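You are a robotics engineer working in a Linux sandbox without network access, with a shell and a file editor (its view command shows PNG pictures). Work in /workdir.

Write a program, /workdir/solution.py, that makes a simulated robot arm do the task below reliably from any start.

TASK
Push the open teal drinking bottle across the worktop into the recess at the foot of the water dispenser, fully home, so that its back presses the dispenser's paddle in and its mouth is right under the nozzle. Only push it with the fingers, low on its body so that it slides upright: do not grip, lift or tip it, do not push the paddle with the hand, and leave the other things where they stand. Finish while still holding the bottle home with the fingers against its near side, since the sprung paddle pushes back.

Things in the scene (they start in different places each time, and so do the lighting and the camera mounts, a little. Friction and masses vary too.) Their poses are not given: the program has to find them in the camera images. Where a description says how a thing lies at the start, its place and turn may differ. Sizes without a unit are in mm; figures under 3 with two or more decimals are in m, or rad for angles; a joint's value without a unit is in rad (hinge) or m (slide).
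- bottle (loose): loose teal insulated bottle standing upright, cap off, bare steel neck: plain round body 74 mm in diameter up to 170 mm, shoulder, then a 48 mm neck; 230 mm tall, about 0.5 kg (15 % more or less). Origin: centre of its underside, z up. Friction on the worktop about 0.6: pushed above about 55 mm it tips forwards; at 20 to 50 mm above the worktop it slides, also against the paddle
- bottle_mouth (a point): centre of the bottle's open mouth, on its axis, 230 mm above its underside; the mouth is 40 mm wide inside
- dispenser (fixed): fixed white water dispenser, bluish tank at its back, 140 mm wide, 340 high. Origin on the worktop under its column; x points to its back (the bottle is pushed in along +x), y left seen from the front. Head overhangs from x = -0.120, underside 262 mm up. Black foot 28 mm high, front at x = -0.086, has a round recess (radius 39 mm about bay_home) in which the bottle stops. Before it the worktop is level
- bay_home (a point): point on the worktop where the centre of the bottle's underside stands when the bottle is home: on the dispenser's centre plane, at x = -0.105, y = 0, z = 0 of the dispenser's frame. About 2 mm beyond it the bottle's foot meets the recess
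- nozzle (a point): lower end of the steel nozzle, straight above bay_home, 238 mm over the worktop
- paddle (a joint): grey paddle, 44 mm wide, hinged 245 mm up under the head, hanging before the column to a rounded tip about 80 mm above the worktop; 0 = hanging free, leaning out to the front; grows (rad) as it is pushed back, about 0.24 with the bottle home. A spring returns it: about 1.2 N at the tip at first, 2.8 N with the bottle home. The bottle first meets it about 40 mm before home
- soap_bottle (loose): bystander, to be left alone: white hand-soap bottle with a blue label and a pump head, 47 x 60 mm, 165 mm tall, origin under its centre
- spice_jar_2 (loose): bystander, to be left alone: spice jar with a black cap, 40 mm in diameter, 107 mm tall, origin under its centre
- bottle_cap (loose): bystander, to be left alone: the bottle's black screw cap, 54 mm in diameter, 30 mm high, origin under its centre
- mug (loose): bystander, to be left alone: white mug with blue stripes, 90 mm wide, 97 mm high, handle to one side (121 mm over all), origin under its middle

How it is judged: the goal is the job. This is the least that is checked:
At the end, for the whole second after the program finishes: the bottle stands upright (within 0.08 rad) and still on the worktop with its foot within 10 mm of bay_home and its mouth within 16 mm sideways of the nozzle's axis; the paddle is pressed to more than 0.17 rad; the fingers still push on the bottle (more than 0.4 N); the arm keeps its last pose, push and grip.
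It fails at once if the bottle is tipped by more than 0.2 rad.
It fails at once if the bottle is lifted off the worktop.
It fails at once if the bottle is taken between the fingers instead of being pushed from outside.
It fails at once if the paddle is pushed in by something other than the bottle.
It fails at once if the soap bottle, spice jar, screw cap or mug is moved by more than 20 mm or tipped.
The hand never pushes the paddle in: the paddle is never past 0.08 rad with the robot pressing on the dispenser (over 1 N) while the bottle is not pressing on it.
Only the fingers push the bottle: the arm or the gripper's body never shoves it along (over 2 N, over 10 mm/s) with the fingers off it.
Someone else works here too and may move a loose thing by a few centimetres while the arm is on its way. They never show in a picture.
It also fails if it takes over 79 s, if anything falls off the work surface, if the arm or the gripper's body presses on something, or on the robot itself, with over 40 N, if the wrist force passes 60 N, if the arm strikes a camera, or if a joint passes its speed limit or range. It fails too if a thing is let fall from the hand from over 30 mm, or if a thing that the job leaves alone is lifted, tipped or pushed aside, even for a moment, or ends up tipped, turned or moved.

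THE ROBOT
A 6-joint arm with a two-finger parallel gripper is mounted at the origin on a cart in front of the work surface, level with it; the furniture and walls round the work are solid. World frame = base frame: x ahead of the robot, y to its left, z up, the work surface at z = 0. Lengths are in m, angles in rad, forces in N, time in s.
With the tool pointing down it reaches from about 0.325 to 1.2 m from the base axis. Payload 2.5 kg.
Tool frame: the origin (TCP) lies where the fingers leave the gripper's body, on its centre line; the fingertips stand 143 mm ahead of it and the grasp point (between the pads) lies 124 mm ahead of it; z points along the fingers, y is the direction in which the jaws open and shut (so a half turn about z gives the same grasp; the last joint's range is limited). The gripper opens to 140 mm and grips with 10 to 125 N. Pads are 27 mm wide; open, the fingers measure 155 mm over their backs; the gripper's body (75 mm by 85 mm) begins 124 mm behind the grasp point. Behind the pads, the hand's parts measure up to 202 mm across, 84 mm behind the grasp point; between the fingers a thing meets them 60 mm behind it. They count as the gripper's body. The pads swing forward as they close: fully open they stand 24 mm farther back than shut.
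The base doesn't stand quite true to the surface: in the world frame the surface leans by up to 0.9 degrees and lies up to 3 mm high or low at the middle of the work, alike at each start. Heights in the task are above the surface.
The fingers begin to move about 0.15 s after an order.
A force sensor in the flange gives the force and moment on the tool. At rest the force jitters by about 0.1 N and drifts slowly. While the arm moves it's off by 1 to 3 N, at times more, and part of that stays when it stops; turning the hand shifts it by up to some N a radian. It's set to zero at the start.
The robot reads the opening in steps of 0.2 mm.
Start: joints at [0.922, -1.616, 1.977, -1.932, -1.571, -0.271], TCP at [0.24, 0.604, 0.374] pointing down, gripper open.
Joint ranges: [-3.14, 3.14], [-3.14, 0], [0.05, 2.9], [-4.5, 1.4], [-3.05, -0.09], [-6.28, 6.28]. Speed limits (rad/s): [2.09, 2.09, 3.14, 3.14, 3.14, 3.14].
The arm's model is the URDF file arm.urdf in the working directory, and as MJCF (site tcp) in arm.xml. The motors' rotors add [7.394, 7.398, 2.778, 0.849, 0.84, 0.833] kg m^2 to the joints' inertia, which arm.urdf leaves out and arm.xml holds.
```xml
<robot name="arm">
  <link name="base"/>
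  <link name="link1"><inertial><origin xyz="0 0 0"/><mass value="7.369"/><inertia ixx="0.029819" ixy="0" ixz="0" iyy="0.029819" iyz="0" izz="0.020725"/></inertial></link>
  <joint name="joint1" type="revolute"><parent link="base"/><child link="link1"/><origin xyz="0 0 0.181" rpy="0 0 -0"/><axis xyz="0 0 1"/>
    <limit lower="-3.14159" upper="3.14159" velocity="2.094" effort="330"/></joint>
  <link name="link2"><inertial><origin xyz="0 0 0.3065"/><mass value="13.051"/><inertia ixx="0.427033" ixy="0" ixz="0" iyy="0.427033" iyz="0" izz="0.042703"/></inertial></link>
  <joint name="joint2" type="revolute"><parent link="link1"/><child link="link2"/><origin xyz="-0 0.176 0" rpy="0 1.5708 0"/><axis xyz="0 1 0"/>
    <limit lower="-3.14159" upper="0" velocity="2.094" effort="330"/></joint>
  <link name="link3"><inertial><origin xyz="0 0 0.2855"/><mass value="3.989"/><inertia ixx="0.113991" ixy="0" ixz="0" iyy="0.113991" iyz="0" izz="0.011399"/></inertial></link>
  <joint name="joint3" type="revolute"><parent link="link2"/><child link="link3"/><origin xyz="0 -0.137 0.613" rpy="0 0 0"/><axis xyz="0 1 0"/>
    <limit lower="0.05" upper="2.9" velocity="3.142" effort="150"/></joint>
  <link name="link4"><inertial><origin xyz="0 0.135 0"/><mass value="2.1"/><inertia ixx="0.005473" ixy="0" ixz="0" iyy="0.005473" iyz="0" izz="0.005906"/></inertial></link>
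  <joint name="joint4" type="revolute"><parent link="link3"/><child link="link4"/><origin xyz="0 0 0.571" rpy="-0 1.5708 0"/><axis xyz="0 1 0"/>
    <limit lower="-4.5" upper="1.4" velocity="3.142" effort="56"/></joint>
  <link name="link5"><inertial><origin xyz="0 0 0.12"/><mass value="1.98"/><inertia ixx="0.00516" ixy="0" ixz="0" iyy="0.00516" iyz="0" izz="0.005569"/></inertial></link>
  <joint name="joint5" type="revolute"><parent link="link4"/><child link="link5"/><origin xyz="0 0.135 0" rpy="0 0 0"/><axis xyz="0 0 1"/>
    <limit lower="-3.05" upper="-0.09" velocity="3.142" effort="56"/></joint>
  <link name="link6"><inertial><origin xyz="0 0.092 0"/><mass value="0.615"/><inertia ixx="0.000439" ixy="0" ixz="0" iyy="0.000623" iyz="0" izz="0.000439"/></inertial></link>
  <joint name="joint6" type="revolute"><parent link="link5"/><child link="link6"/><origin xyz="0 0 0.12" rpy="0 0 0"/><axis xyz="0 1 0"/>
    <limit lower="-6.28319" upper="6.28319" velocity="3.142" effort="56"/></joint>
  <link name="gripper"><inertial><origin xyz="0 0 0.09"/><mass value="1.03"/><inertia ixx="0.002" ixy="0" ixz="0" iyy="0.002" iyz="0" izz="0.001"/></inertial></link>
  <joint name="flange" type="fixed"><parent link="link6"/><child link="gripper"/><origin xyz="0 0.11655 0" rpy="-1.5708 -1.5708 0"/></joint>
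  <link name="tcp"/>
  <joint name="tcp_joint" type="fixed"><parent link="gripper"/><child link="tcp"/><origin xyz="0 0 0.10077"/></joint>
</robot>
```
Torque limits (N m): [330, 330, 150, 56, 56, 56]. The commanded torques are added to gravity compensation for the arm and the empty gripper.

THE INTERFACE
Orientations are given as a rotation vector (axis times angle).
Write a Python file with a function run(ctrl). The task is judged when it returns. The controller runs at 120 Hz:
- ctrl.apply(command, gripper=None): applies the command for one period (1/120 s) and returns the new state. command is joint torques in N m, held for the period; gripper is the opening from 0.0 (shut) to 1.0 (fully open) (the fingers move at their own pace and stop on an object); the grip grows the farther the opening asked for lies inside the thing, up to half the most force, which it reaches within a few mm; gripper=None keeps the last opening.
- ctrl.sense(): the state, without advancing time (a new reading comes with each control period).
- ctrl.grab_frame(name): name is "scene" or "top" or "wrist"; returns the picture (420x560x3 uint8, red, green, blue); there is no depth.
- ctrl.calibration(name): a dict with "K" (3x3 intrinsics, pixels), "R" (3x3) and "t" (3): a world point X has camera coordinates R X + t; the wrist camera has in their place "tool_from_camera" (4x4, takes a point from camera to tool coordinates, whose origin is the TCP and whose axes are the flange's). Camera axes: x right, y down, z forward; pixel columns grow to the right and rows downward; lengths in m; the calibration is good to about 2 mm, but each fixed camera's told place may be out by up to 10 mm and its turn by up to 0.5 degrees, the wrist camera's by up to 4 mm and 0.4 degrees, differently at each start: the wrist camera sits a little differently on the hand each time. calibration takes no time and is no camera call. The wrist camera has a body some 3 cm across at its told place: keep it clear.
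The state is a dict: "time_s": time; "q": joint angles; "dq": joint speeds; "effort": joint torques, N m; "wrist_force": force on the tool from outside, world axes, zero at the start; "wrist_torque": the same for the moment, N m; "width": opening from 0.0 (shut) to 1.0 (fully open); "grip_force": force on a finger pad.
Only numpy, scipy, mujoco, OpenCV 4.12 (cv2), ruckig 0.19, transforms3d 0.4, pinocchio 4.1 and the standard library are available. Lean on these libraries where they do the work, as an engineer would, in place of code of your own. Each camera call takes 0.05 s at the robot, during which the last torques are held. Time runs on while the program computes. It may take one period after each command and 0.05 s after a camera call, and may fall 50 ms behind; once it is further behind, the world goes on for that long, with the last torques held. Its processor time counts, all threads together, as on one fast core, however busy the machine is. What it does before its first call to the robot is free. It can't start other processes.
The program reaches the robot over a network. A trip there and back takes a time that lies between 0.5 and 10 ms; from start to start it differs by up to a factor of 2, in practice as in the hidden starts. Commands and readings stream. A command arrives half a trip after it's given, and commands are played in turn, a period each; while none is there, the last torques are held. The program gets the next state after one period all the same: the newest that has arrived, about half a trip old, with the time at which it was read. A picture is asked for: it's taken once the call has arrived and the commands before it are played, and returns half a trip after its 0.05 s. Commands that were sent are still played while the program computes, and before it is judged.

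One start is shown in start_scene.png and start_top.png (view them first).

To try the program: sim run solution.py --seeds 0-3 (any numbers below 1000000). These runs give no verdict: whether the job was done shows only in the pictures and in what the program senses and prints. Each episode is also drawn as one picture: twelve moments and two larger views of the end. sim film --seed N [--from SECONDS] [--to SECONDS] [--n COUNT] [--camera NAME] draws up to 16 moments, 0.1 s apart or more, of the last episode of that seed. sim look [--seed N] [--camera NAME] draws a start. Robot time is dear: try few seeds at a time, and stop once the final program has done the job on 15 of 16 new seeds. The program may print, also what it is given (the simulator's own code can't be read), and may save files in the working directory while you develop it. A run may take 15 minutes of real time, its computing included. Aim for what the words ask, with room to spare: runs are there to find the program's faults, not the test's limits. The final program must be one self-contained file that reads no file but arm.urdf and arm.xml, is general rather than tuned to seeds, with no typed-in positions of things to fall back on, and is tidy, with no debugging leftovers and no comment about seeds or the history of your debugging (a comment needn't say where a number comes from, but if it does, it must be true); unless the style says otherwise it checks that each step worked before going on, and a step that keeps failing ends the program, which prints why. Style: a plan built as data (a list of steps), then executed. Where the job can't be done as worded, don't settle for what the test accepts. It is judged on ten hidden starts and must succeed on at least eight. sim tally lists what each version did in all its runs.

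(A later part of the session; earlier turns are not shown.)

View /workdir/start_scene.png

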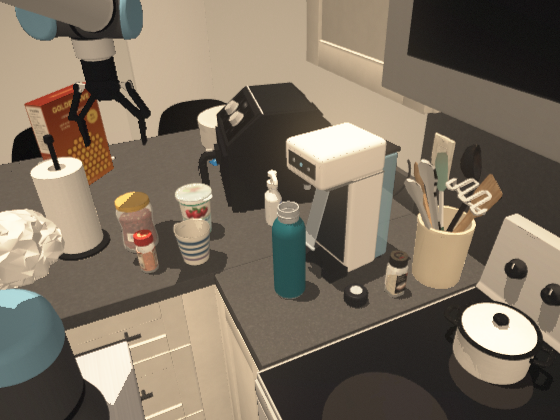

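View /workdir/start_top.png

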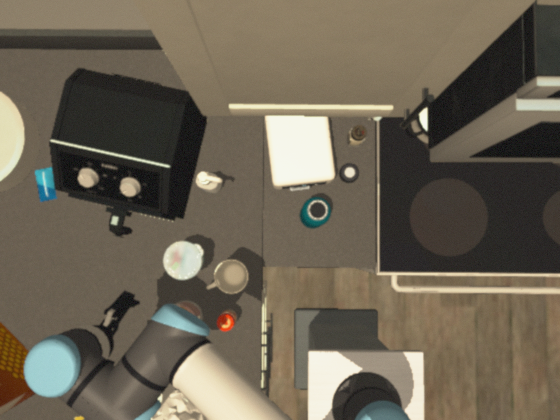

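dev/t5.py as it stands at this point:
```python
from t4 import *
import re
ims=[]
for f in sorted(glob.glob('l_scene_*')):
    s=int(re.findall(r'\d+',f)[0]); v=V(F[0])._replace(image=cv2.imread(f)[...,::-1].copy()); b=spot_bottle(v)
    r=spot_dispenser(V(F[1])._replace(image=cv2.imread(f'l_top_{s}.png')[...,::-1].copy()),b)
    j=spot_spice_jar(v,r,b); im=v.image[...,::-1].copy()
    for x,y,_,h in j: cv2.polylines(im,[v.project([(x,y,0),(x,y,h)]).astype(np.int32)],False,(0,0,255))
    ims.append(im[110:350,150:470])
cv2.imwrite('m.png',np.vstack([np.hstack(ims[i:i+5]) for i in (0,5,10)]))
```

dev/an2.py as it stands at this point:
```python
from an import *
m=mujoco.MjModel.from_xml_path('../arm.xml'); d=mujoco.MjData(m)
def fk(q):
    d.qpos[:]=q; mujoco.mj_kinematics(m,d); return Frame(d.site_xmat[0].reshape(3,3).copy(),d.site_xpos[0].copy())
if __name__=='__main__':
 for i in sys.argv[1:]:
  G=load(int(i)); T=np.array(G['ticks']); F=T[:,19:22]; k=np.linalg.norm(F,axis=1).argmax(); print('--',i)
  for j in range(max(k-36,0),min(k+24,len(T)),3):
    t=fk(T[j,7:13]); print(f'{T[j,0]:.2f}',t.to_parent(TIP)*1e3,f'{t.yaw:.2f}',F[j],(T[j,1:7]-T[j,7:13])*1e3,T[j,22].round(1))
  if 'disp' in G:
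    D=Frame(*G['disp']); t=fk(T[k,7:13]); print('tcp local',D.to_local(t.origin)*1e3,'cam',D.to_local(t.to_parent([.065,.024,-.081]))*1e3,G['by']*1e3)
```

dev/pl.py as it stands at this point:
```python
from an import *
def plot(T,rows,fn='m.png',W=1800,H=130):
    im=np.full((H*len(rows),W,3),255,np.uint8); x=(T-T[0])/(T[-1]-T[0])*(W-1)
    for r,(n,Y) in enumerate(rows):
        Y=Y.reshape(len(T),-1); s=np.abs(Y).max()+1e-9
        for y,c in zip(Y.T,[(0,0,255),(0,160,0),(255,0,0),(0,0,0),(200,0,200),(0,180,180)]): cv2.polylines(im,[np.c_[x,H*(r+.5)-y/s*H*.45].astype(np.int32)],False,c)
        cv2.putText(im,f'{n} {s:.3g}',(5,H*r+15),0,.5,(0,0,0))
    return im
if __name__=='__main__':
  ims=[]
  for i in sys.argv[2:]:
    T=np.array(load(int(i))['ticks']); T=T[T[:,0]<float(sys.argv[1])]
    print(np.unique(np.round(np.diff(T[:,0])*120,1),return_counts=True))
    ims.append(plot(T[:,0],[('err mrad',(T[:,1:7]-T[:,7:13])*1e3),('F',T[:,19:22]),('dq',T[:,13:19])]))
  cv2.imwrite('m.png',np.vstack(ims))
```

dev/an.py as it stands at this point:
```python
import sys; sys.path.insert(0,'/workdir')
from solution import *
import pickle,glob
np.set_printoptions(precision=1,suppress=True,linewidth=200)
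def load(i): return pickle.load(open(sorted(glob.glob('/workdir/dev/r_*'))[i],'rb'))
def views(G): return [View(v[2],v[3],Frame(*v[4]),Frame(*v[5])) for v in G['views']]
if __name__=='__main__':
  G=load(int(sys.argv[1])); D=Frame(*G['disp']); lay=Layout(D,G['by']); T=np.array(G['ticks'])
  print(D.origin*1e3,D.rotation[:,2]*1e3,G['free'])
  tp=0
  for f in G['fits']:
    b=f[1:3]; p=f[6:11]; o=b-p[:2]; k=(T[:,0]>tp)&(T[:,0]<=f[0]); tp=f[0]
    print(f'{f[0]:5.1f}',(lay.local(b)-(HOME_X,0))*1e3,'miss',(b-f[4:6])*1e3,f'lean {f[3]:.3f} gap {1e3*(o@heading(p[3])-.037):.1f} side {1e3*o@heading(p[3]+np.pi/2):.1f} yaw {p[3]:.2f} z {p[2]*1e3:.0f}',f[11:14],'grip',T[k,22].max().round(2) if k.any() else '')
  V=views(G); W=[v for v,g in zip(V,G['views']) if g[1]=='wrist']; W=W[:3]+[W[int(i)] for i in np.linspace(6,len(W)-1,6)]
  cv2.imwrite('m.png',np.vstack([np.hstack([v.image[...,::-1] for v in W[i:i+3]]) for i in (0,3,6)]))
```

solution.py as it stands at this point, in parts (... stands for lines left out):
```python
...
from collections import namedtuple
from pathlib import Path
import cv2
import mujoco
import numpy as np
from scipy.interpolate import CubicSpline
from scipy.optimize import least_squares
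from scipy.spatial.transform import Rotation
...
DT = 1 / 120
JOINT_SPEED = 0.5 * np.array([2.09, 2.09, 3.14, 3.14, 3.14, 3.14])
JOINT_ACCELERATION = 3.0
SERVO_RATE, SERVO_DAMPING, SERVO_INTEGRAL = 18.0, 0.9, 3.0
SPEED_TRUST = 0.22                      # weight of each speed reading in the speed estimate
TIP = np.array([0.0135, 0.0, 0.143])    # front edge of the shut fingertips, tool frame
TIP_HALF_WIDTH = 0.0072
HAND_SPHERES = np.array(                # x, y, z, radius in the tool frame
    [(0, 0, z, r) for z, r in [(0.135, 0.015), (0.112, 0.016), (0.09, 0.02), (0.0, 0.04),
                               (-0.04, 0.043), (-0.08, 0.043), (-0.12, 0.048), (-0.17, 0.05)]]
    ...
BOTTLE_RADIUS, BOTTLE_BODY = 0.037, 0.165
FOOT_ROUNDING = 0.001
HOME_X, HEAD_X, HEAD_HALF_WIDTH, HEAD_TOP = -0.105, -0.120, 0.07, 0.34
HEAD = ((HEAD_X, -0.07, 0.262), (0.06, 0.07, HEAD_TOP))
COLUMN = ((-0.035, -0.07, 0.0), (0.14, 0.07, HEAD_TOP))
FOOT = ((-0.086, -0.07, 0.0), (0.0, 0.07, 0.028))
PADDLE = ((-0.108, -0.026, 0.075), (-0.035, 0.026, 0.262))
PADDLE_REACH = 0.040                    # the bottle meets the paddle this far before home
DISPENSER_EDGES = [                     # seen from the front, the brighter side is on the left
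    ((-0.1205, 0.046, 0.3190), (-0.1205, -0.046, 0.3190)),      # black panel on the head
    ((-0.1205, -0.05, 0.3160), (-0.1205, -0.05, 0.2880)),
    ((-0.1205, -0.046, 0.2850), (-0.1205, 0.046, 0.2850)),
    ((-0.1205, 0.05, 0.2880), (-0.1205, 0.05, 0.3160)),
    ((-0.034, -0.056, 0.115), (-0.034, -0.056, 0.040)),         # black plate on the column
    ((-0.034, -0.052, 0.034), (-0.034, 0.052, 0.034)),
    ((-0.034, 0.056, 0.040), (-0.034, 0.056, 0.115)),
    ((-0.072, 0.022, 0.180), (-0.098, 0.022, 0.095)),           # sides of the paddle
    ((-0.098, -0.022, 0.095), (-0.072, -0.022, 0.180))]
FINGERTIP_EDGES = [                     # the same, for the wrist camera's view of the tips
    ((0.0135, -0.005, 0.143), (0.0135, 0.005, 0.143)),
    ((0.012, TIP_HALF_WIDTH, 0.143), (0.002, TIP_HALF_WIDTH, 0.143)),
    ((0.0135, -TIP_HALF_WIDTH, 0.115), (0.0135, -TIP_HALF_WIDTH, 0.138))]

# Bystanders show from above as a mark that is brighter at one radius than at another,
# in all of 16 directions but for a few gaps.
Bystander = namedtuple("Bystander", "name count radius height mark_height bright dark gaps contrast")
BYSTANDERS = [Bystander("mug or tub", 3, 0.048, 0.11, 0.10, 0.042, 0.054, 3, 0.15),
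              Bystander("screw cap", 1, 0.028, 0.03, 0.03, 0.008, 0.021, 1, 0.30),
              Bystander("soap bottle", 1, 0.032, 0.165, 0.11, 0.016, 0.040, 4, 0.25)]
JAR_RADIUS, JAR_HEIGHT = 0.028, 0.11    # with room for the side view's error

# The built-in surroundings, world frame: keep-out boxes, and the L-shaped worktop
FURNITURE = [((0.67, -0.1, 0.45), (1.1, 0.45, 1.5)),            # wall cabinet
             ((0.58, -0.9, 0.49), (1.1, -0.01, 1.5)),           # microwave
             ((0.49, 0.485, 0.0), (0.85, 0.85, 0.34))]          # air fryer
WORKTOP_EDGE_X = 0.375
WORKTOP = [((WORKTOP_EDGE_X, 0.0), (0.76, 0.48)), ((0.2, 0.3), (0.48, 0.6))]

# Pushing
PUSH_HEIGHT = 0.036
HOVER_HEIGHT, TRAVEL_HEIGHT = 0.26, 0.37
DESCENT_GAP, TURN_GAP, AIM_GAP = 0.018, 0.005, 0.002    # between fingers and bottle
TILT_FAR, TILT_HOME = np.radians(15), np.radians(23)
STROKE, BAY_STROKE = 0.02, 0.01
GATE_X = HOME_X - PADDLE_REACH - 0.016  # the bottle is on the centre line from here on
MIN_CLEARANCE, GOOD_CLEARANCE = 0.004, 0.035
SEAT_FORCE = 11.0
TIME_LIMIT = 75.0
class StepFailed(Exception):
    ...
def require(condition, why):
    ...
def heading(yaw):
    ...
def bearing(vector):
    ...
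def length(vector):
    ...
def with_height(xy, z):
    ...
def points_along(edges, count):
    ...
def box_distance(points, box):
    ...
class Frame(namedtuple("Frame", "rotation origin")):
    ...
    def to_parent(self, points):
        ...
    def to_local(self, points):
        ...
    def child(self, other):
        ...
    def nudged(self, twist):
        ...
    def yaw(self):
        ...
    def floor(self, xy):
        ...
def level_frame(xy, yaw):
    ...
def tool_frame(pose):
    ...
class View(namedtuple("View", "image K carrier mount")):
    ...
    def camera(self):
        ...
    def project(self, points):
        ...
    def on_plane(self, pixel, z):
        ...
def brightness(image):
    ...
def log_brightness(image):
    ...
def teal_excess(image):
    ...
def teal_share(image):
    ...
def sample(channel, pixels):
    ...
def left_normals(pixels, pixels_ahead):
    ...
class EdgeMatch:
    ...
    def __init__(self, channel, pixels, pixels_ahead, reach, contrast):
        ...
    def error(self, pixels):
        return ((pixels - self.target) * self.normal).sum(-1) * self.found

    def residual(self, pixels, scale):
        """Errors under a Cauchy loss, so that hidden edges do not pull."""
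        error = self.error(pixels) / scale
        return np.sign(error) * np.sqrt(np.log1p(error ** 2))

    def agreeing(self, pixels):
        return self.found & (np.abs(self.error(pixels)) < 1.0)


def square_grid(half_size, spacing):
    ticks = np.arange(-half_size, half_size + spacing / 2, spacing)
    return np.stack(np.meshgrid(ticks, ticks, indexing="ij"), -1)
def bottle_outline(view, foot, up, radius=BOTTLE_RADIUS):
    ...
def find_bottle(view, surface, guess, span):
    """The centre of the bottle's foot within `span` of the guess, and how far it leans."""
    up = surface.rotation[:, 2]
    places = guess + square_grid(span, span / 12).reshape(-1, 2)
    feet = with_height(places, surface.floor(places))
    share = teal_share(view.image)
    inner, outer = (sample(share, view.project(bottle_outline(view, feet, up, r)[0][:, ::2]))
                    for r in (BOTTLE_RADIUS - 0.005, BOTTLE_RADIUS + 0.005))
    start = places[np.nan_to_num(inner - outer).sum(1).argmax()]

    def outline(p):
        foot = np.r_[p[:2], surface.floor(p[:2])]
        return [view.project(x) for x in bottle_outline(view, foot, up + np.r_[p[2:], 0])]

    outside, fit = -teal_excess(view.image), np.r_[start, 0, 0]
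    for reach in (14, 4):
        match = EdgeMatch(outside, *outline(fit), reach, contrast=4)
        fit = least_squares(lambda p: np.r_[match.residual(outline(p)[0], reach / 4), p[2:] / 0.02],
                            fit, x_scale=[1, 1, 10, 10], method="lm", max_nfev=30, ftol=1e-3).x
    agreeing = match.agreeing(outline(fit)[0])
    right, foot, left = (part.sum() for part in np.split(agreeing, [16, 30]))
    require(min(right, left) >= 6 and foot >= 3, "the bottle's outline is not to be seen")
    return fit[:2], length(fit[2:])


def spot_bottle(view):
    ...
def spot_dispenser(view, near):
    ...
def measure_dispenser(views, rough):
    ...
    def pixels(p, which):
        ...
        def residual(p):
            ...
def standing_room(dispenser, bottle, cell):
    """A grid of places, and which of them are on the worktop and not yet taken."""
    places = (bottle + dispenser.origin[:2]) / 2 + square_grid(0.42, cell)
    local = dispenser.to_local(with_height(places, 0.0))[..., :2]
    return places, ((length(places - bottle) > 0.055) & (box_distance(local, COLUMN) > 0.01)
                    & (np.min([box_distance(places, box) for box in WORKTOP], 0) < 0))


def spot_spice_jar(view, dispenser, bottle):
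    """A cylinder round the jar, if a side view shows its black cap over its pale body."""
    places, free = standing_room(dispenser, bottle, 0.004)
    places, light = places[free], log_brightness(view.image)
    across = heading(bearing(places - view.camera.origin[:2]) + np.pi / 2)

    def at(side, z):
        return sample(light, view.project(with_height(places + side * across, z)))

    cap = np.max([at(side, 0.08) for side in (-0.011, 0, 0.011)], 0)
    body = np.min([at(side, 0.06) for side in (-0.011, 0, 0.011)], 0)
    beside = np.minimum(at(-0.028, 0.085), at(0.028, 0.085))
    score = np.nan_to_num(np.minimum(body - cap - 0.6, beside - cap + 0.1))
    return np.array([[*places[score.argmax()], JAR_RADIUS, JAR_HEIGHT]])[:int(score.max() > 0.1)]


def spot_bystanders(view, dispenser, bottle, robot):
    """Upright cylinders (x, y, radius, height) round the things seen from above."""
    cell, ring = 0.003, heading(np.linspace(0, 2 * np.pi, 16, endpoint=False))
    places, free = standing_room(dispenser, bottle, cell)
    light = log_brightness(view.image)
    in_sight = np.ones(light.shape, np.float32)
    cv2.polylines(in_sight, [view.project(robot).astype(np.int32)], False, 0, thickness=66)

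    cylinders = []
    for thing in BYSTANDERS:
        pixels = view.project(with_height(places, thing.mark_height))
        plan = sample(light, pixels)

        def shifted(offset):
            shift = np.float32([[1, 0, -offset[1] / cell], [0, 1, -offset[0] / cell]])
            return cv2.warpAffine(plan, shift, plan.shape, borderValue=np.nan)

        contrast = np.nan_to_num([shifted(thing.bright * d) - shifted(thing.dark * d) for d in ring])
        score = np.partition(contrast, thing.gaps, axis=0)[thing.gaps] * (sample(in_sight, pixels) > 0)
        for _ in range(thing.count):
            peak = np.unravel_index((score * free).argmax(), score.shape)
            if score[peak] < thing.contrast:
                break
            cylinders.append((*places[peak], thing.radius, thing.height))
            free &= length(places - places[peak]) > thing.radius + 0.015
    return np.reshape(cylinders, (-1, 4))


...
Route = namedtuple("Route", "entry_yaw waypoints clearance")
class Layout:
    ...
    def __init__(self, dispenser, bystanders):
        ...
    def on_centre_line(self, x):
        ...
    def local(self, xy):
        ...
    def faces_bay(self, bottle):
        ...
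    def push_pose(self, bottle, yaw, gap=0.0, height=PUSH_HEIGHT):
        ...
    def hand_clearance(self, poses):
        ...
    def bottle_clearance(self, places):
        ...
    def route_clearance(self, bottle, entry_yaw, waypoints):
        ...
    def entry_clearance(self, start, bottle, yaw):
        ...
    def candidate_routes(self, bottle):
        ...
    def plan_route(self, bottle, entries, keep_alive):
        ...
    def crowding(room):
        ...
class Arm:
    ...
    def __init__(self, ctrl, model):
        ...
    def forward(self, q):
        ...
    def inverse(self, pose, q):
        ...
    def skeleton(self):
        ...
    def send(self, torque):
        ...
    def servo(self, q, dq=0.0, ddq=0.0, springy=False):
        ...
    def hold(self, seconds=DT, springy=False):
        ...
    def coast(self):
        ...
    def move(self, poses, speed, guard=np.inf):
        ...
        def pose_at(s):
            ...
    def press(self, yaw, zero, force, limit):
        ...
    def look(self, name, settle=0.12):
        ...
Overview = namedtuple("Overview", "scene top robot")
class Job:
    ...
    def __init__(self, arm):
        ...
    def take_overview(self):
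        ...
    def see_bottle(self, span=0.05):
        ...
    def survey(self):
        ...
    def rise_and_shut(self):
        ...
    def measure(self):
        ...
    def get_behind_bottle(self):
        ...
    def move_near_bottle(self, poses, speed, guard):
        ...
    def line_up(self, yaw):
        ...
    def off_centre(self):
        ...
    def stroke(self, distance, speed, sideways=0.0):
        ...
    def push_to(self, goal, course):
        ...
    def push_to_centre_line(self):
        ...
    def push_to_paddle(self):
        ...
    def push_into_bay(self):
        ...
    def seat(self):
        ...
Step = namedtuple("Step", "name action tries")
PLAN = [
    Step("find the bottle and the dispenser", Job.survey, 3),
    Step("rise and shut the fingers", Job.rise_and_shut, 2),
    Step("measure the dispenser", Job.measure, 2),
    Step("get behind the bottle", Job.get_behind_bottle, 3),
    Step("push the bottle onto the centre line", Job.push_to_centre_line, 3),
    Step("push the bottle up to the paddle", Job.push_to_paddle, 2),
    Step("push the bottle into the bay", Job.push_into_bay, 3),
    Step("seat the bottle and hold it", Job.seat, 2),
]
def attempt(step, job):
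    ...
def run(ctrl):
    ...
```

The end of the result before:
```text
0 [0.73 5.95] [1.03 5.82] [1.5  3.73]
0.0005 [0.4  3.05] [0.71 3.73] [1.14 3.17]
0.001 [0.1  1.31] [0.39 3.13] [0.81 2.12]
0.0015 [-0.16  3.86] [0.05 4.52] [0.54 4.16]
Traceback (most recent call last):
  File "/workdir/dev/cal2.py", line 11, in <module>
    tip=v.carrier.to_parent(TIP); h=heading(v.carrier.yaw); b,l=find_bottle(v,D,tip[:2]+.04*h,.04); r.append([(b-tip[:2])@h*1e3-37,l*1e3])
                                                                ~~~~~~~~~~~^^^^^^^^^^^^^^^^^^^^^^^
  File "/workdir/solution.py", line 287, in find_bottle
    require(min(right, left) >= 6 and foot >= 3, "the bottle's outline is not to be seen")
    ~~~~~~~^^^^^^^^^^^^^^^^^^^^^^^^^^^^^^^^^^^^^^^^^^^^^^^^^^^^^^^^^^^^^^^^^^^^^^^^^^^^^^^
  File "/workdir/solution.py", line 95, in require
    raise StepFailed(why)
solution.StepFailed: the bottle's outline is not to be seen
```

```bash
cd /workdir; python - <<'E'
s=open('solution.py').read()
def rep(a,b):
    global s
    assert s.count(a)==1,a
    s=s.replace(a,b)
rep('''    def agreeing(self, pixels):
        return self.found & (np.abs(self.error(pixels)) < 1.0)''','''    def agreeing(self, pixels, tolerance=1.2):
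        return self.found & (np.abs(self.error(pixels)) < tolerance)''')
rep("match.agreeing(outline(fit)[0])","match.agreeing(outline(fit)[0], tolerance=2.0)")
rep('''    beside = np.minimum(at(-0.028, 0.085), at(0.028, 0.085))
    score = np.nan_to_num(np.minimum(body - cap - 0.6, beside - cap + 0.1))
''','''    beside_cap, beside_body = (np.minimum(at(-0.028, z), at(0.028, z)) for z in (0.085, 0.06))
    score = np.min([body - cap - 0.5, beside_cap - cap + 0.1, body - beside_body - 0.2], 0)
    score = np.nan_to_num(score) * (places[:, 0] > WORKTOP_EDGE_X)
''')
rep("WORKTOP = [((WORKTOP_EDGE_X, 0.0), (0.76, 0.48))","WORKTOP = [((WORKTOP_EDGE_X, -0.02), (0.76, 0.48))")
open('solution.py','w').write(s)
E
(cd dev; python t5.py); dev/mk.sh; sim run logged.py --seeds 28-28;  sim run logged.py --seeds 35-35; sim run logged.py --seeds 12-12; cd dev; python an2.py -3 >/dev/null; cp m.png mj.png;  python pl.py 80 -3 -2 -1; cp m.png mp.png; python an.py -3; python an.py -1
```

View /workdir/dev/mp.png

View /workdir/dev/mj.png

```text
seed 28: ran (44.4 s, 0.31 s of it while the program computed)
  peaks (forces smoothed over 0.04 s; joint_speed as a share of its limit): {'wrist_N': 10.11, 'joint_speed': 0.45}
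  printed:
    route [0.593 0.263] -0.75 [[0.543, 0.201], [0.531, 0.099]] 0.005 home [0.586 0.111] 0.23
    route [0.531 0.098] -0.75 [[0.543, 0.201], [0.531, 0.099]] 0.005 home [0.586 0.111] 0.23
    route [0.545 0.102] -0.75 [[0.543, 0.201], [0.531, 0.099]] 0.005 home [0.586 0.111] 0.23
    route [0.581 0.11 ] -0.75 [[0.543, 0.201], [0.531, 0.099]] 0.005 home [0.586 0.111] 0.23
    Bottle seated +1.4 mm along and +0.3 mm across from home, leaning 0.002 rad, held with 10.1 N
    route [0.587 0.112] -0.75 [[0.543, 0.201], [0.531, 0.099]] 0.005 home [0.586 0.111] 0.23
    [0.4, 1.9, 6.9, 15.5, 30.1, 36.0, 39.5, 43.1]
    /workdir/dev/r_1799227940.40.pkl
seed 28 drawn, picture: /workdir/pics/film_8_28.png
1 run
seed 35: ran (40.28 s, 0.33 s of it while the program computed)
  peaks (forces smoothed over 0.04 s; joint_speed as a share of its limit): {'wrist_N': 9.85, 'joint_speed': 0.41}; upsets: ['bottle was moved 22 mm at 10.3 s']
  printed:
    'get behind the bottle' failed (try 1 of 3): the bottle has been moved
    route [0.447 0.039] 1.0 [[0.525, 0.158]] 0.031 home [0.578 0.177] 0.35
    route [0.526 0.159] 1.0 [[0.525, 0.158]] 0.031 home [0.578 0.177] 0.35
    route [0.538 0.163] 1.0 [[0.525, 0.158]] 0.031 home [0.578 0.177] 0.35
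    route [0.574 0.175] 1.0 [[0.525, 0.158]] 0.031 home [0.578 0.177] 0.35
    Bottle seated +2.1 mm along and -0.0 mm across from home, leaning 0.001 rad, held with 10.3 N
    route [0.58  0.178] 1.0 [[0.525, 0.158]] 0.031 home [0.578 0.177] 0.35
    [0.4, 1.9, 6.9, 19.5, 28.2, 32.0, 35.5, 39.0]
    /workdir/dev/r_1799227990.50.pkl
seed 35 drawn, picture: /workdir/pics/film_9_35.png
1 run
seed 12: ran (44.33 s, 0.33 s of it while the program computed)
  peaks (forces smoothed over 0.04 s; joint_speed as a share of its limit): {'wrist_N': 10.54, 'joint_speed': 0.48}
  printed:
    route [0.497 0.109] 1.25 [[0.469, 0.26], [0.52, 0.331]] 0.023 home [0.575 0.319] -0.21
    route [0.521 0.331] 1.25 [[0.469, 0.26], [0.52, 0.331]] 0.023 home [0.575 0.319] -0.21
    route [0.533 0.328] 1.25 [[0.469, 0.26], [0.52, 0.331]] 0.023 home [0.575 0.319] -0.21
    route [0.57 0.32] 1.25 [[0.469, 0.26], [0.52, 0.331]] 0.023 home [0.575 0.319] -0.21
    Bottle seated +3.6 mm along and -0.4 mm across from home, leaning 0.002 rad, held with 10.9 N
    route [0.578 0.318] 1.25 [[0.469, 0.26], [0.52, 0.331]] 0.023 home [0.575 0.319] -0.21
    [0.4, 1.9, 6.1, 14.6, 30.8, 35.4, 39.0, 43.0]
    /workdir/dev/r_1799228040.01.pkl
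seed 12 drawn, picture: /workdir/pics/film_10_12.png
1 run
(array([ 1.,  8.,  9., 22., 24.]), array([4865,   20,   11,    1,    1]))
(array([ 1.,  8.,  9., 22., 27.]), array([4385,   19,   10,    1,    1]))
(array([ 1.,  8.,  9., 23., 25.]), array([4828,   21,   13,    1,    1]))
[688.  135.4   2.5] [  -7.     5.9 1000. ] [-3.3 -1.  -0.4]
  0.4 [ 42.1 156.6] miss [1.6 3.8] lean 0.001 gap -227.7 side -448.6 yaw 1.19 z 230 [-0.1 -0.   0.1] grip 0.0
  8.7 [ 43.3 145.9] miss [  3.6 -10.2] lean 0.011 gap 38.6 side -10.2 yaw 0.00 z 371 [-3.3 -0.6 -0.4] grip 0.0
 12.5 [ 42.1 144.9] miss [-0.9 -1.2] lean 0.009 gap 18.2 side -1.5 yaw -0.75 z 261 [-3.8  1.1  0.3] grip 0.0
 13.6 [ 42.  145.3] miss [-0.2  0.3] lean 0.008 gap 17.6 side 0.1 yaw -0.75 z 181 [-3.7  1.2  0.3] grip 0.0
 14.6 [ 42.  145.4] miss [-0.   0.1] lean 0.005 gap 17.9 side 0.1 yaw -0.75 z 101 [-3.8  0.9  0.2] grip 0.0
 15.5 [ 41.9 145.6] miss [-0.1  0.2] lean 0.003 gap 17.8 side 0.1 yaw -0.75 z 37 [-3.8  1.5  0.3] grip 0.0
 18.5 [ 41.  145.7] miss [-1.  -0.1] lean 0.007 gap 5.7 side -0.6 yaw -2.26 z 37 [-1.6  4.  -0.2] grip 0.0
 19.6 [ 25.  133.2] miss [-0.1 -0.3] lean 0.006 gap 0.3 side -0.5 yaw -2.26 z 37 [-0.5  4.9 -0.3] grip 1.78
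 20.6 [  9.2 121.2] miss [-0.3 -0.2] lean 0.006 gap 0.3 side -0.6 yaw -2.26 z 37 [-0.5  4.7 -0.4] grip 0.75
 21.5 [ -6.5 109.2] miss [-0.2 -0.2] lean 0.006 gap 0.3 side -0.7 yaw -2.26 z 37 [-0.6  4.9 -0.5] grip 0.78
 22.5 [-22.   97.4] miss [-0.3 -0.2] lean 0.006 gap 0.3 side -0.8 yaw -2.26 z 37 [-0.6  4.8 -0.1] grip 0.75
 24.3 [-21.9  97.3] miss [ 0.2 -0.1] lean 0.005 gap 5.1 side 0.2 yaw -1.68 z 37 [-2.3  2.8 -0. ] grip 0.66
 25.4 [-28.1  80.2] miss [-0.3 -0.9] lean 0.006 gap 1.0 side -0.1 yaw -1.68 z 37 [-2.8  4.8 -0.2] grip 1.7
 26.4 [-33.9  63.3] miss [-0.  -0.9] lean 0.006 gap 0.9 side 0.0 yaw -1.68 z 37 [-2.7  4.7 -0.8] grip 0.75
 27.4 [-39.6  46.7] miss [-0.1 -0.8] lean 0.005 gap 0.8 side 0.0 yaw -1.68 z 37 [-2.7  4.9 -0.6] grip 0.73
 28.3 [-45.3  30.4] miss [-0.  -0.8] lean 0.004 gap 0.8 side 0.1 yaw -1.68 z 37 [-2.5  5.1 -0.4] grip 0.73
 29.2 [-50.8  14.6] miss [-0.1 -0.7] lean 0.005 gap 0.7 side 0.1 yaw -1.68 z 37 [-2.5  5.2 -0.7] grip 0.75
 30.1 [-56.2  -0.7] miss [-0.2 -0.8] lean 0.005 gap 0.8 side 0.0 yaw -1.68 z 37 [-2.6  4.9 -0.9] grip 0.71
 30.3 [-56.3  -0.9] miss [ 0.  -0.1] lean 0.004 gap 0.9 side 0.0 yaw -1.68 z 37 [-2.7  4.5 -1.1] grip 0.6
 34.2 [-55.3   0.2] miss [0.7 1.2] lean 0.002 gap 5.9 side 1.1 yaw 0.23 z 37 [-3.1 -0.8 -0.5] grip 0.62
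 35.2 [-42.2   0.2] miss [0.7 0.2] lean 0.001 gap 0.8 side 1.1 yaw 0.23 z 38 [-5.3 -1.4 -0.2] grip 1.64
 36.2 [-42.1   0.3] miss [0.1 0.1] lean 0.002 gap 2.1 side 0.1 yaw 0.23 z 37 [-3.3 -1.1 -0.4] grip 0.73
 37.1 [-32.5   0.1] miss [0.3 0.1] lean 0.001 gap 0.3 side 0.3 yaw 0.23 z 38 [-6.8 -2.   1.5] grip 2.0
 37.9 [-23.    0.1] miss [0.4 0.1] lean 0.001 gap 0.4 side 0.5 yaw 0.23 z 38 [-7.3 -1.7  1. ] grip 1.9
 38.7 [-13.6   0. ] miss [0.4 0.1] lean 0.002 gap 0.4 side 0.5 yaw 0.23 z 38 [-7.5 -1.9  0.3] grip 2.02
 39.5 [-4.7  0. ] miss [0.3 0.1] lean 0.002 gap 0.3 side 0.6 yaw 0.23 z 38 [-7.7 -2.  -0.1] grip 2.12
 42.7 [1.4 0.3] miss [5.9 1.6] lean 0.002 gap -4.3 side 0.8 yaw 0.23 z 41 [-13.2  -3.4   1. ] grip 5.04
[677.4 297.3   3.3] [  -1.9   -0.8 1000. ] [ 1.4  2.4 -0.3]
  0.4 [ -30.2 -224.6] miss [2.3 4.1] lean 0.010 gap -417.6 side -423.8 yaw 1.19 z 230 [-0.1  0.  -0. ] grip 0.0
  7.4 [ -31.4 -221.8] miss [-0.6  3. ] lean 0.011 gap 34.4 side 3.0 yaw 0.00 z 373 [ 0.5  2.6 -0.1] grip 0.0
 11.6 [ -32.9 -222.5] miss [-1.6 -0.4] lean 0.016 gap 17.1 side 1.4 yaw 1.25 z 263 [-0.3  0.   0.4] grip 0.0
 12.6 [ -32.5 -222.5] miss [ 0.4 -0.1] lean 0.013 gap 18.1 side -0.4 yaw 1.25 z 183 [-0.3  0.4  0.1] grip 0.0
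 13.6 [ -32.1 -222.3] miss [0.3 0.1] lean 0.010 gap 18.2 side -0.3 yaw 1.25 z 103 [-0.5  0.1  0.2] grip 0.0
 14.5 [ -31.9 -222.3] miss [ 0.2 -0. ] lean 0.008 gap 18.1 side -0.2 yaw 1.25 z 39 [-0.1  0.3  0.1] grip 0.0
 15.9 [ -32.3 -222.7] miss [-0.5 -0.4] lean 0.008 gap 4.7 side 0.5 yaw 1.75 z 39 [-0.4 -0.6 -0.2] grip 0.0
 17.0 [ -39.9 -204.6] miss [-0.1  0.4] lean 0.008 gap 0.4 side 0.5 yaw 1.75 z 39 [ 0.4 -2.1 -0.3] grip 1.42
 17.9 [ -47.4 -186.6] miss [-0.1  0.3] lean 0.008 gap 0.3 side 0.6 yaw 1.75 z 39 [ 0.3 -2.3 -0.9] grip 0.56
 18.9 [ -54.9 -168.6] miss [0.  0.4] lean 0.008 gap 0.4 side 0.5 yaw 1.75 z 39 [ 0.7 -2.1 -0.9] grip 0.5
 19.9 [ -62.3 -150.5] miss [0.  0.5] lean 0.007 gap 0.4 side 0.4 yaw 1.75 z 39 [ 0.5 -2.  -1.2] grip 0.51
 20.8 [ -69.9 -132.6] miss [-0.2  0.4] lean 0.008 gap 0.4 side 0.5 yaw 1.75 z 39 [ 0.4 -1.6 -1.1] grip 0.5
 21.8 [ -77.3 -114.8] miss [-0.1  0.4] lean 0.009 gap 0.4 side 0.5 yaw 1.75 z 39 [ 0.3 -2.3 -0.7] grip 0.52
 22.7 [-84.7 -97.3] miss [-0.1  0.4] lean 0.008 gap 0.4 side 0.5 yaw 1.75 z 39 [ 0.5 -2.1 -1.3] grip 0.53
 23.7 [-91.8 -80. ] miss [-0.   0.4] lean 0.008 gap 0.4 side 0.5 yaw 1.75 z 39 [ 0.4 -2.1 -1. ] grip 0.51
 25.8 [-91.4 -80. ] miss [ 0.4 -0. ] lean 0.005 gap 5.2 side -0.3 yaw 0.94 z 39 [ 0.   0.9 -0.2] grip 0.45
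 26.9 [-83.9 -63.4] miss [0.5 0.5] lean 0.007 gap 0.6 side -0.4 yaw 0.94 z 39 [-1.3 -0.3  0.4] grip 1.56
 27.8 [-76.6 -47. ] miss [0.4 0.5] lean 0.004 gap 0.6 side -0.4 yaw 0.94 z 39 [-1.4 -0.3 -0.2] grip 0.66
 28.9 [-69.2 -30.7] miss [0.6 0.6] lean 0.004 gap 0.8 side -0.5 yaw 0.94 z 39 [-0.9 -0.3 -0.1] grip 0.62
 29.8 [-62.  -14.6] miss [0.5 0.7] lean 0.004 gap 0.9 side -0.5 yaw 0.94 z 39 [-1.3 -0.1 -0.4] grip 0.62
 30.8 [-55.3   0.5] miss [0.4 0.6] lean 0.005 gap 0.7 side -0.5 yaw 0.94 z 39 [-1.3 -0.2 -0.2] grip 0.64
 31.0 [-55.2   0.7] miss [0.1 0.2] lean 0.004 gap 1.0 side -0.4 yaw 0.94 z 39 [-1.1  0.3 -0.6] grip 0.57
 33.7 [-55.2   0.1] miss [-0.1 -0.7] lean 0.000 gap 5.0 side -0.7 yaw -0.21 z 39 [ 1.1  2.3 -0.5] grip 0.3
 34.6 [-42.4  -0. ] miss [ 0.6 -0.2] lean 0.002 gap 0.6 side -0.7 yaw -0.21 z 39 [-0.3  2.8  0.2] grip 1.33
 35.6 [-42.1  -0. ] miss [ 0.3 -0.1] lean 0.003 gap 2.3 side -0.0 yaw -0.21 z 39 [ 1.4  2.5 -0.3] grip 0.67
 36.5 [-32.5   0.1] miss [0.3 0. ] lean 0.002 gap 0.3 side -0.0 yaw -0.21 z 39 [-2.1  4.   1.5] grip 1.86
 37.4 [-23.1  -0.1] miss [ 0.3 -0.2] lean 0.002 gap 0.3 side -0.1 yaw -0.21 z 39 [-2.5  3.4  1.7] grip 1.83
 38.1 [-13.8   0. ] miss [0.3 0. ] lean 0.002 gap 0.3 side -0.1 yaw -0.21 z 39 [-3.   3.4  1.3] grip 2.04
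 38.9 [-4.7 -0.1] miss [ 0.3 -0.2] lean 0.002 gap 0.3 side -0.2 yaw -0.21 z 39 [-3.4  3.5  1.6] grip 2.26
 42.6 [ 3.6 -0.4] miss [ 8.1 -2. ] lean 0.002 gap -5.2 side -0.4 yaw -0.21 z 43 [-9.3  4.5  2.1] grip 5.18
```

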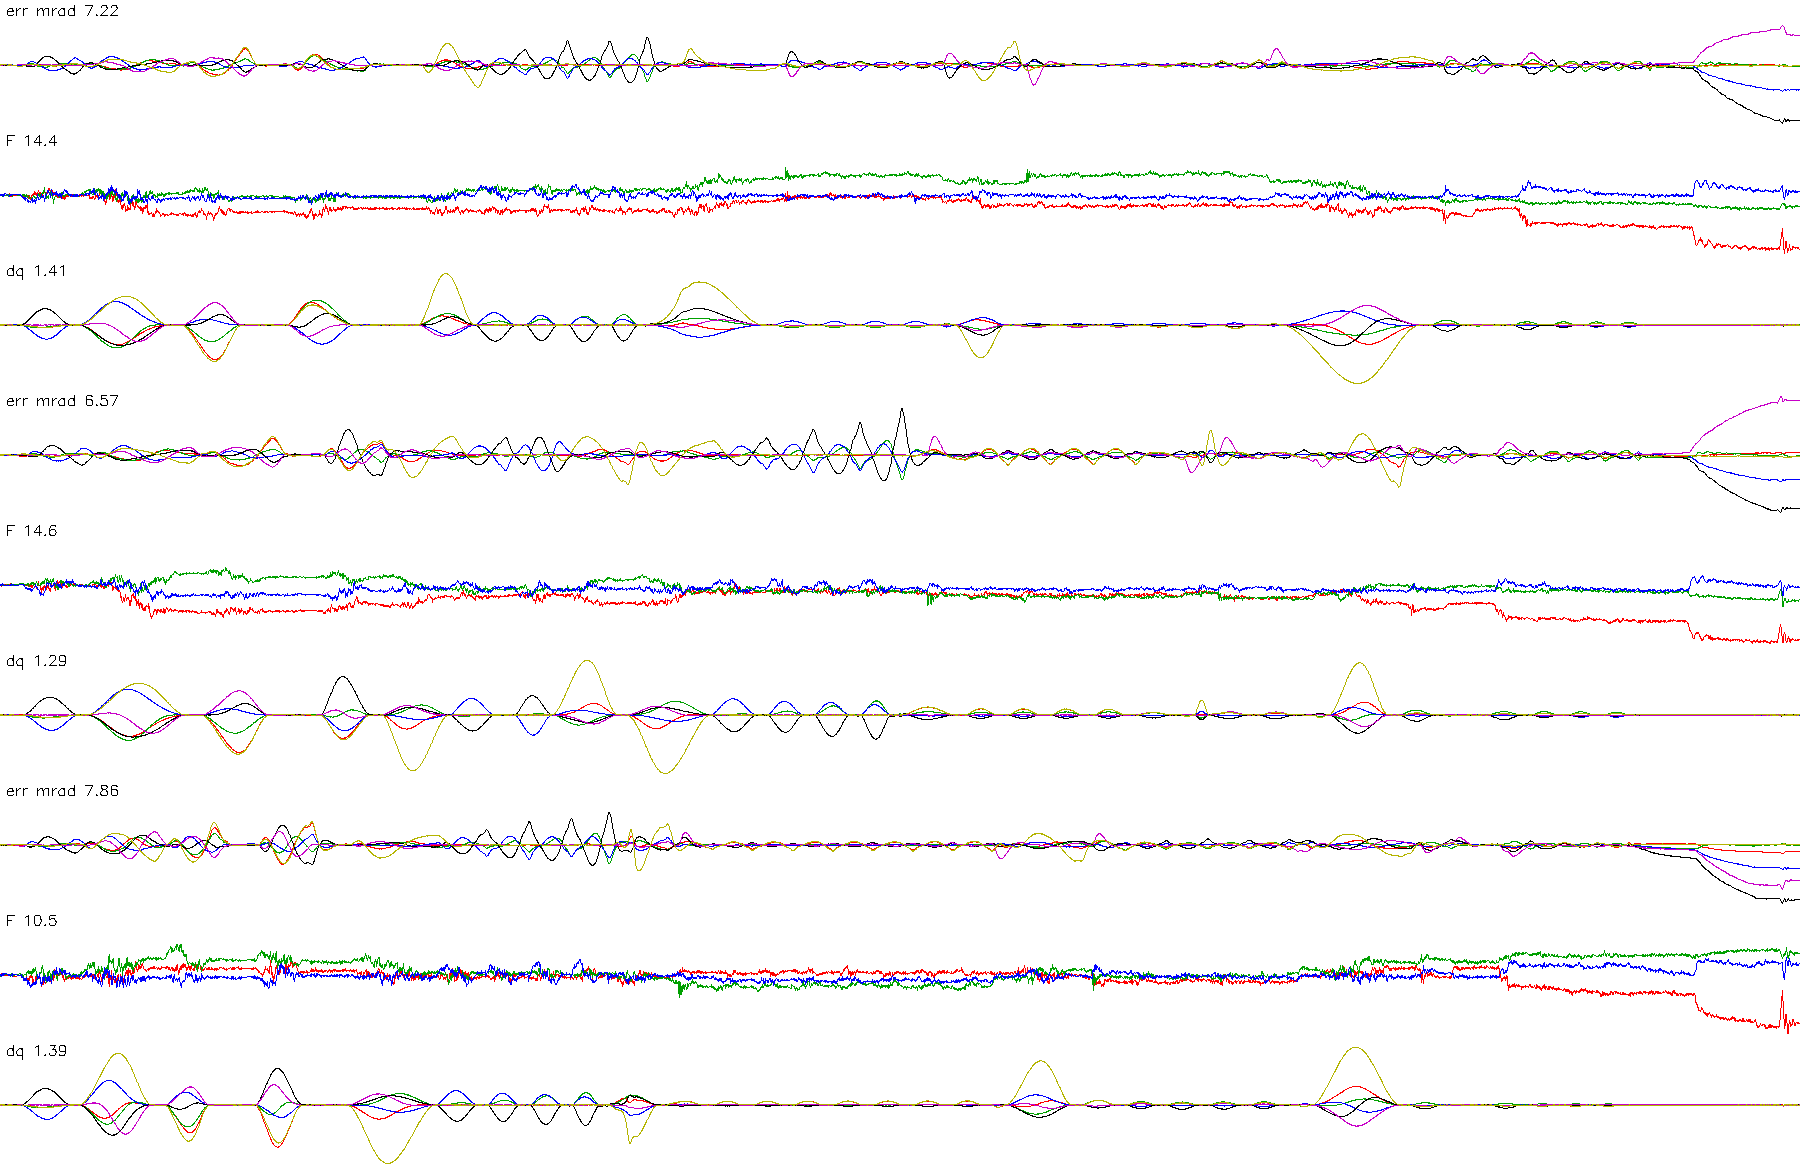

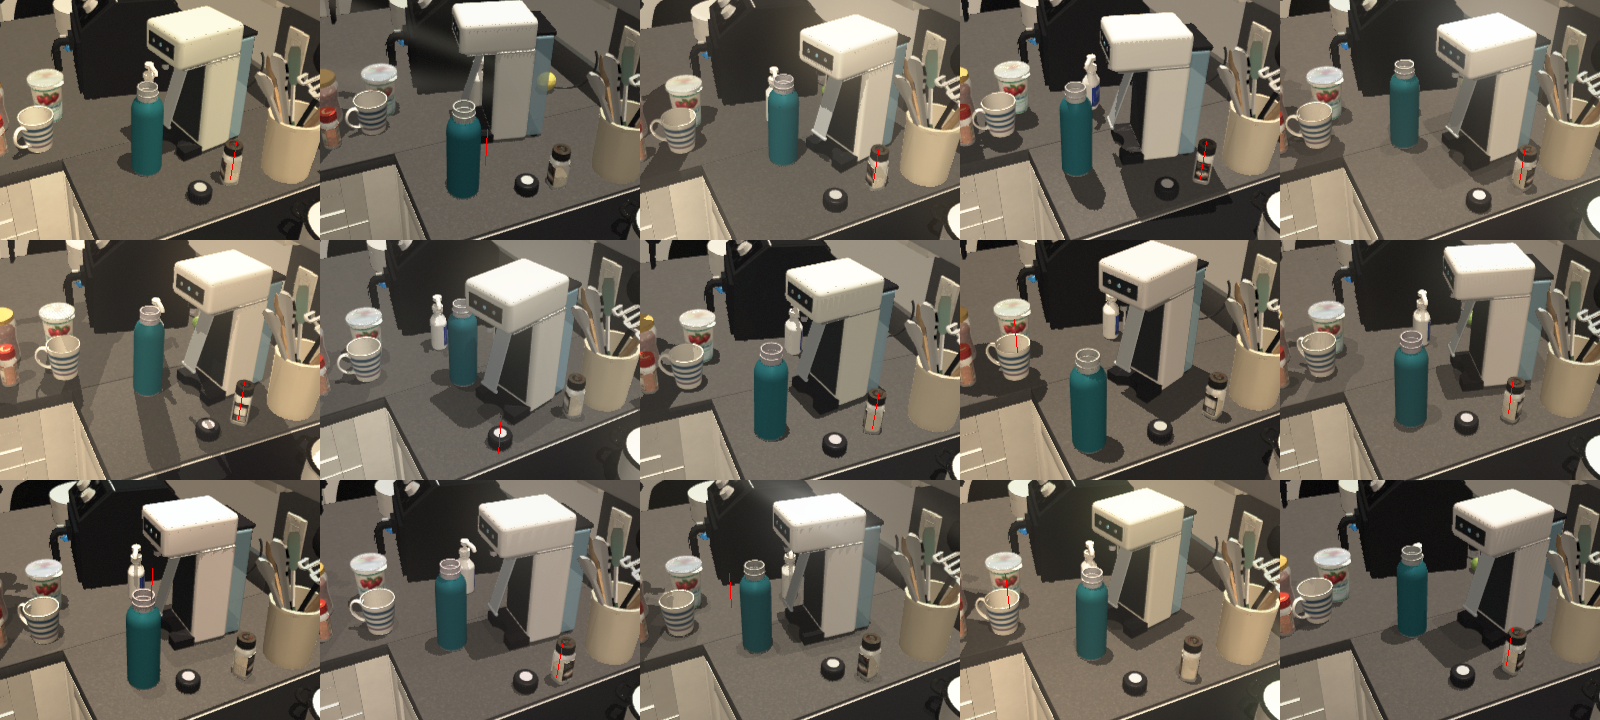

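```bash
cd /workdir; python - <<'E'
s=open('solution.py').read()
def rep(a,b):
    global s
    assert s.count(a)==1,a
    s=s.replace(a,b)
a=s.index("def spot_spice_jar"); b=s.index("def spot_bystanders")
s=s[:a]+'''def spot_spice_jar(views, dispenser, bottle):
    """A cylinder round the jar, if the wrist pictures show its black cap over its pale body."""
    places, free = standing_room(dispenser, bottle, 0.003)
    places, scores = places[free], []
    for view in views:
        light, facing = log_brightness(view.image), bearing(view.camera.origin[:2] - places)

        def band(radius, z, turns=(-0.7, 0, 0.7)):
            return [sample(light, view.project(with_height(places + radius * heading(facing + turn), z)))
                    for turn in turns]

        cap, body = np.max(band(0.02, 0.096), 0), np.min(band(0.019, 0.076), 0)
        lid = np.max(band(0.014, 0.107, (-1.6, 1.6, 3.1)), 0)
        scores.append(np.nan_to_num(np.minimum(body - cap, 2 * (body - lid))))
    score = np.min(scores, 0) + np.max(scores, 0)
    return [(*places[score.argmax()], JAR_RADIUS, JAR_HEIGHT)] if score.max() > 1.0 else []


'''+s[b:]
rep("JAR_RADIUS, JAR_HEIGHT = 0.028, 0.11    # with room for the side view's error","JAR_RADIUS, JAR_HEIGHT = 0.024, 0.11")
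open('solution.py','w').write(s)
E
cd dev; cat > t6.py <<'E'
from an import *
ims=[]
for i in range(len(glob.glob('r_*'))):
    G=load(i)
    if 'disp' not in G: continue
    D=Frame(*G['disp']); V=[v for v,g in zip(views(G),G['views']) if g[1]=='wrist']; W=[v._replace(mount=V[2].mount) for v in V[:2]]
    j=spot_spice_jar(W,D,G['fits'][0][1:3]); print(i,j); row=[]
    for v in W:
        im=v.image[...,::-1].copy()
        for x,y,_,h in j: cv2.polylines(im,[v.project([(x,y,0),(x,y,h)]).astype(np.int32)],False,(0,0,255))
        row.append(im[:260,60:])
    ims.append(np.hstack(row))
ims=ims[-14:]; ims+=[ims[0]*0]*(len(ims)%2)
cv2.imwrite('m.png',np.vstack([np.hstack(ims[i:i+2]) for i in range(0,len(ims),2)]))
E
python t6.py; python an.py -2 | head -12; python -c "
from an2 import *
G=load(-2);T=np.array(G['ticks']);k=np.searchsorted(T[:,0],10.3);f=fk(T[k,7:13]);print(f.origin*1e3,f.to_parent(TIP)*1e3,G['fits'][1][1:3]*1e3)"; python t6.py >/dev/null
```

View /workdir/dev/m.png

```text
0 [(np.float64(0.7222315521843041), np.float64(0.05827931810338183), 0.024, 0.11)]
1 [(np.float64(0.5234688686681954), np.float64(0.46994922940209005), 0.024, 0.11)]
2 [(np.float64(0.7375574987953939), np.float64(0.017107387701466525), 0.024, 0.11)]
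4 [(np.float64(0.5195040458782503), np.float64(0.46846632099294744), 0.024, 0.11)]
5 [(np.float64(0.512538012565861), np.float64(0.47114111010703996), 0.024, 0.11)]
6 [(np.float64(0.7046364837300687), np.float64(0.04269505860410938), 0.024, 0.11)]
[676.5 212.5   0.5] [  -4.1    2.7 1000. ] [-4.6 -0.3 -1.7]
  0.4 [-167.7  -72.4] miss [3.2 5. ] lean 0.009 gap -487.8 side -394.3 yaw 1.19 z 230 [ 0.   0.1 -0. ] grip 0.0
  8.2 [-164.3  -62.6] miss [-0.1 10.3] lean 0.011 gap 34.9 side 10.3 yaw 0.00 z 370 [-4.8  1.9 -1.5] grip 0.0
 10.9 [-169.6  -84.4] miss [  2.4 -22.2] lean 0.006 gap 4.6 side -17.9 yaw 0.75 z 260 [-2.9 -1.  -0.6] grip 0.0
 13.6 [-168.3  -84.4] miss [1.3 0.4] lean 0.007 gap 36.3 side 0.4 yaw 0.00 z 370 [-4.5  1.2 -1. ] grip 0.0
 16.6 [-170.   -84.2] miss [-1.7 -0.4] lean 0.011 gap 16.8 side 1.2 yaw 1.00 z 260 [-1.7 -1.5 -0.6] grip 0.0
 17.6 [-170.   -84.4] miss [ 0.1 -0.2] lean 0.008 gap 17.8 side -0.2 yaw 1.00 z 180 [-1.3 -1.6 -0.8] grip 0.0
 18.6 [-170.   -84.6] miss [ 0.1 -0.2] lean 0.006 gap 17.9 side -0.2 yaw 1.00 z 100 [-1.4 -1.8 -0.5] grip 0.0
 19.5 [-169.9  -84.7] miss [ 0.1 -0. ] lean 0.004 gap 18.0 side -0.1 yaw 1.00 z 36 [-1.6 -1.5 -0.8] grip 0.0
 20.9 [-155.3  -73.7] miss [0.4 0.4] lean 0.005 gap 0.6 side -0.2 yaw 1.00 z 36 [-2.4 -2.5 -0.9] grip 2.12
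 21.8 [-140.8  -62.6] miss [0.3 0.4] lean 0.005 gap 0.5 side -0.2 yaw 1.00 z 36 [-2.3 -2.8 -1. ] grip 0.69
 22.7 [-126.5  -51.6] miss [0.3 0.4] lean 0.005 gap 0.5 side -0.3 yaw 1.00 z 36 [-2.3 -2.9 -1.1] grip 0.68
[367.6  -9.5 434.4] [404.2  24.6 299.8] [444.5  62.1]
```

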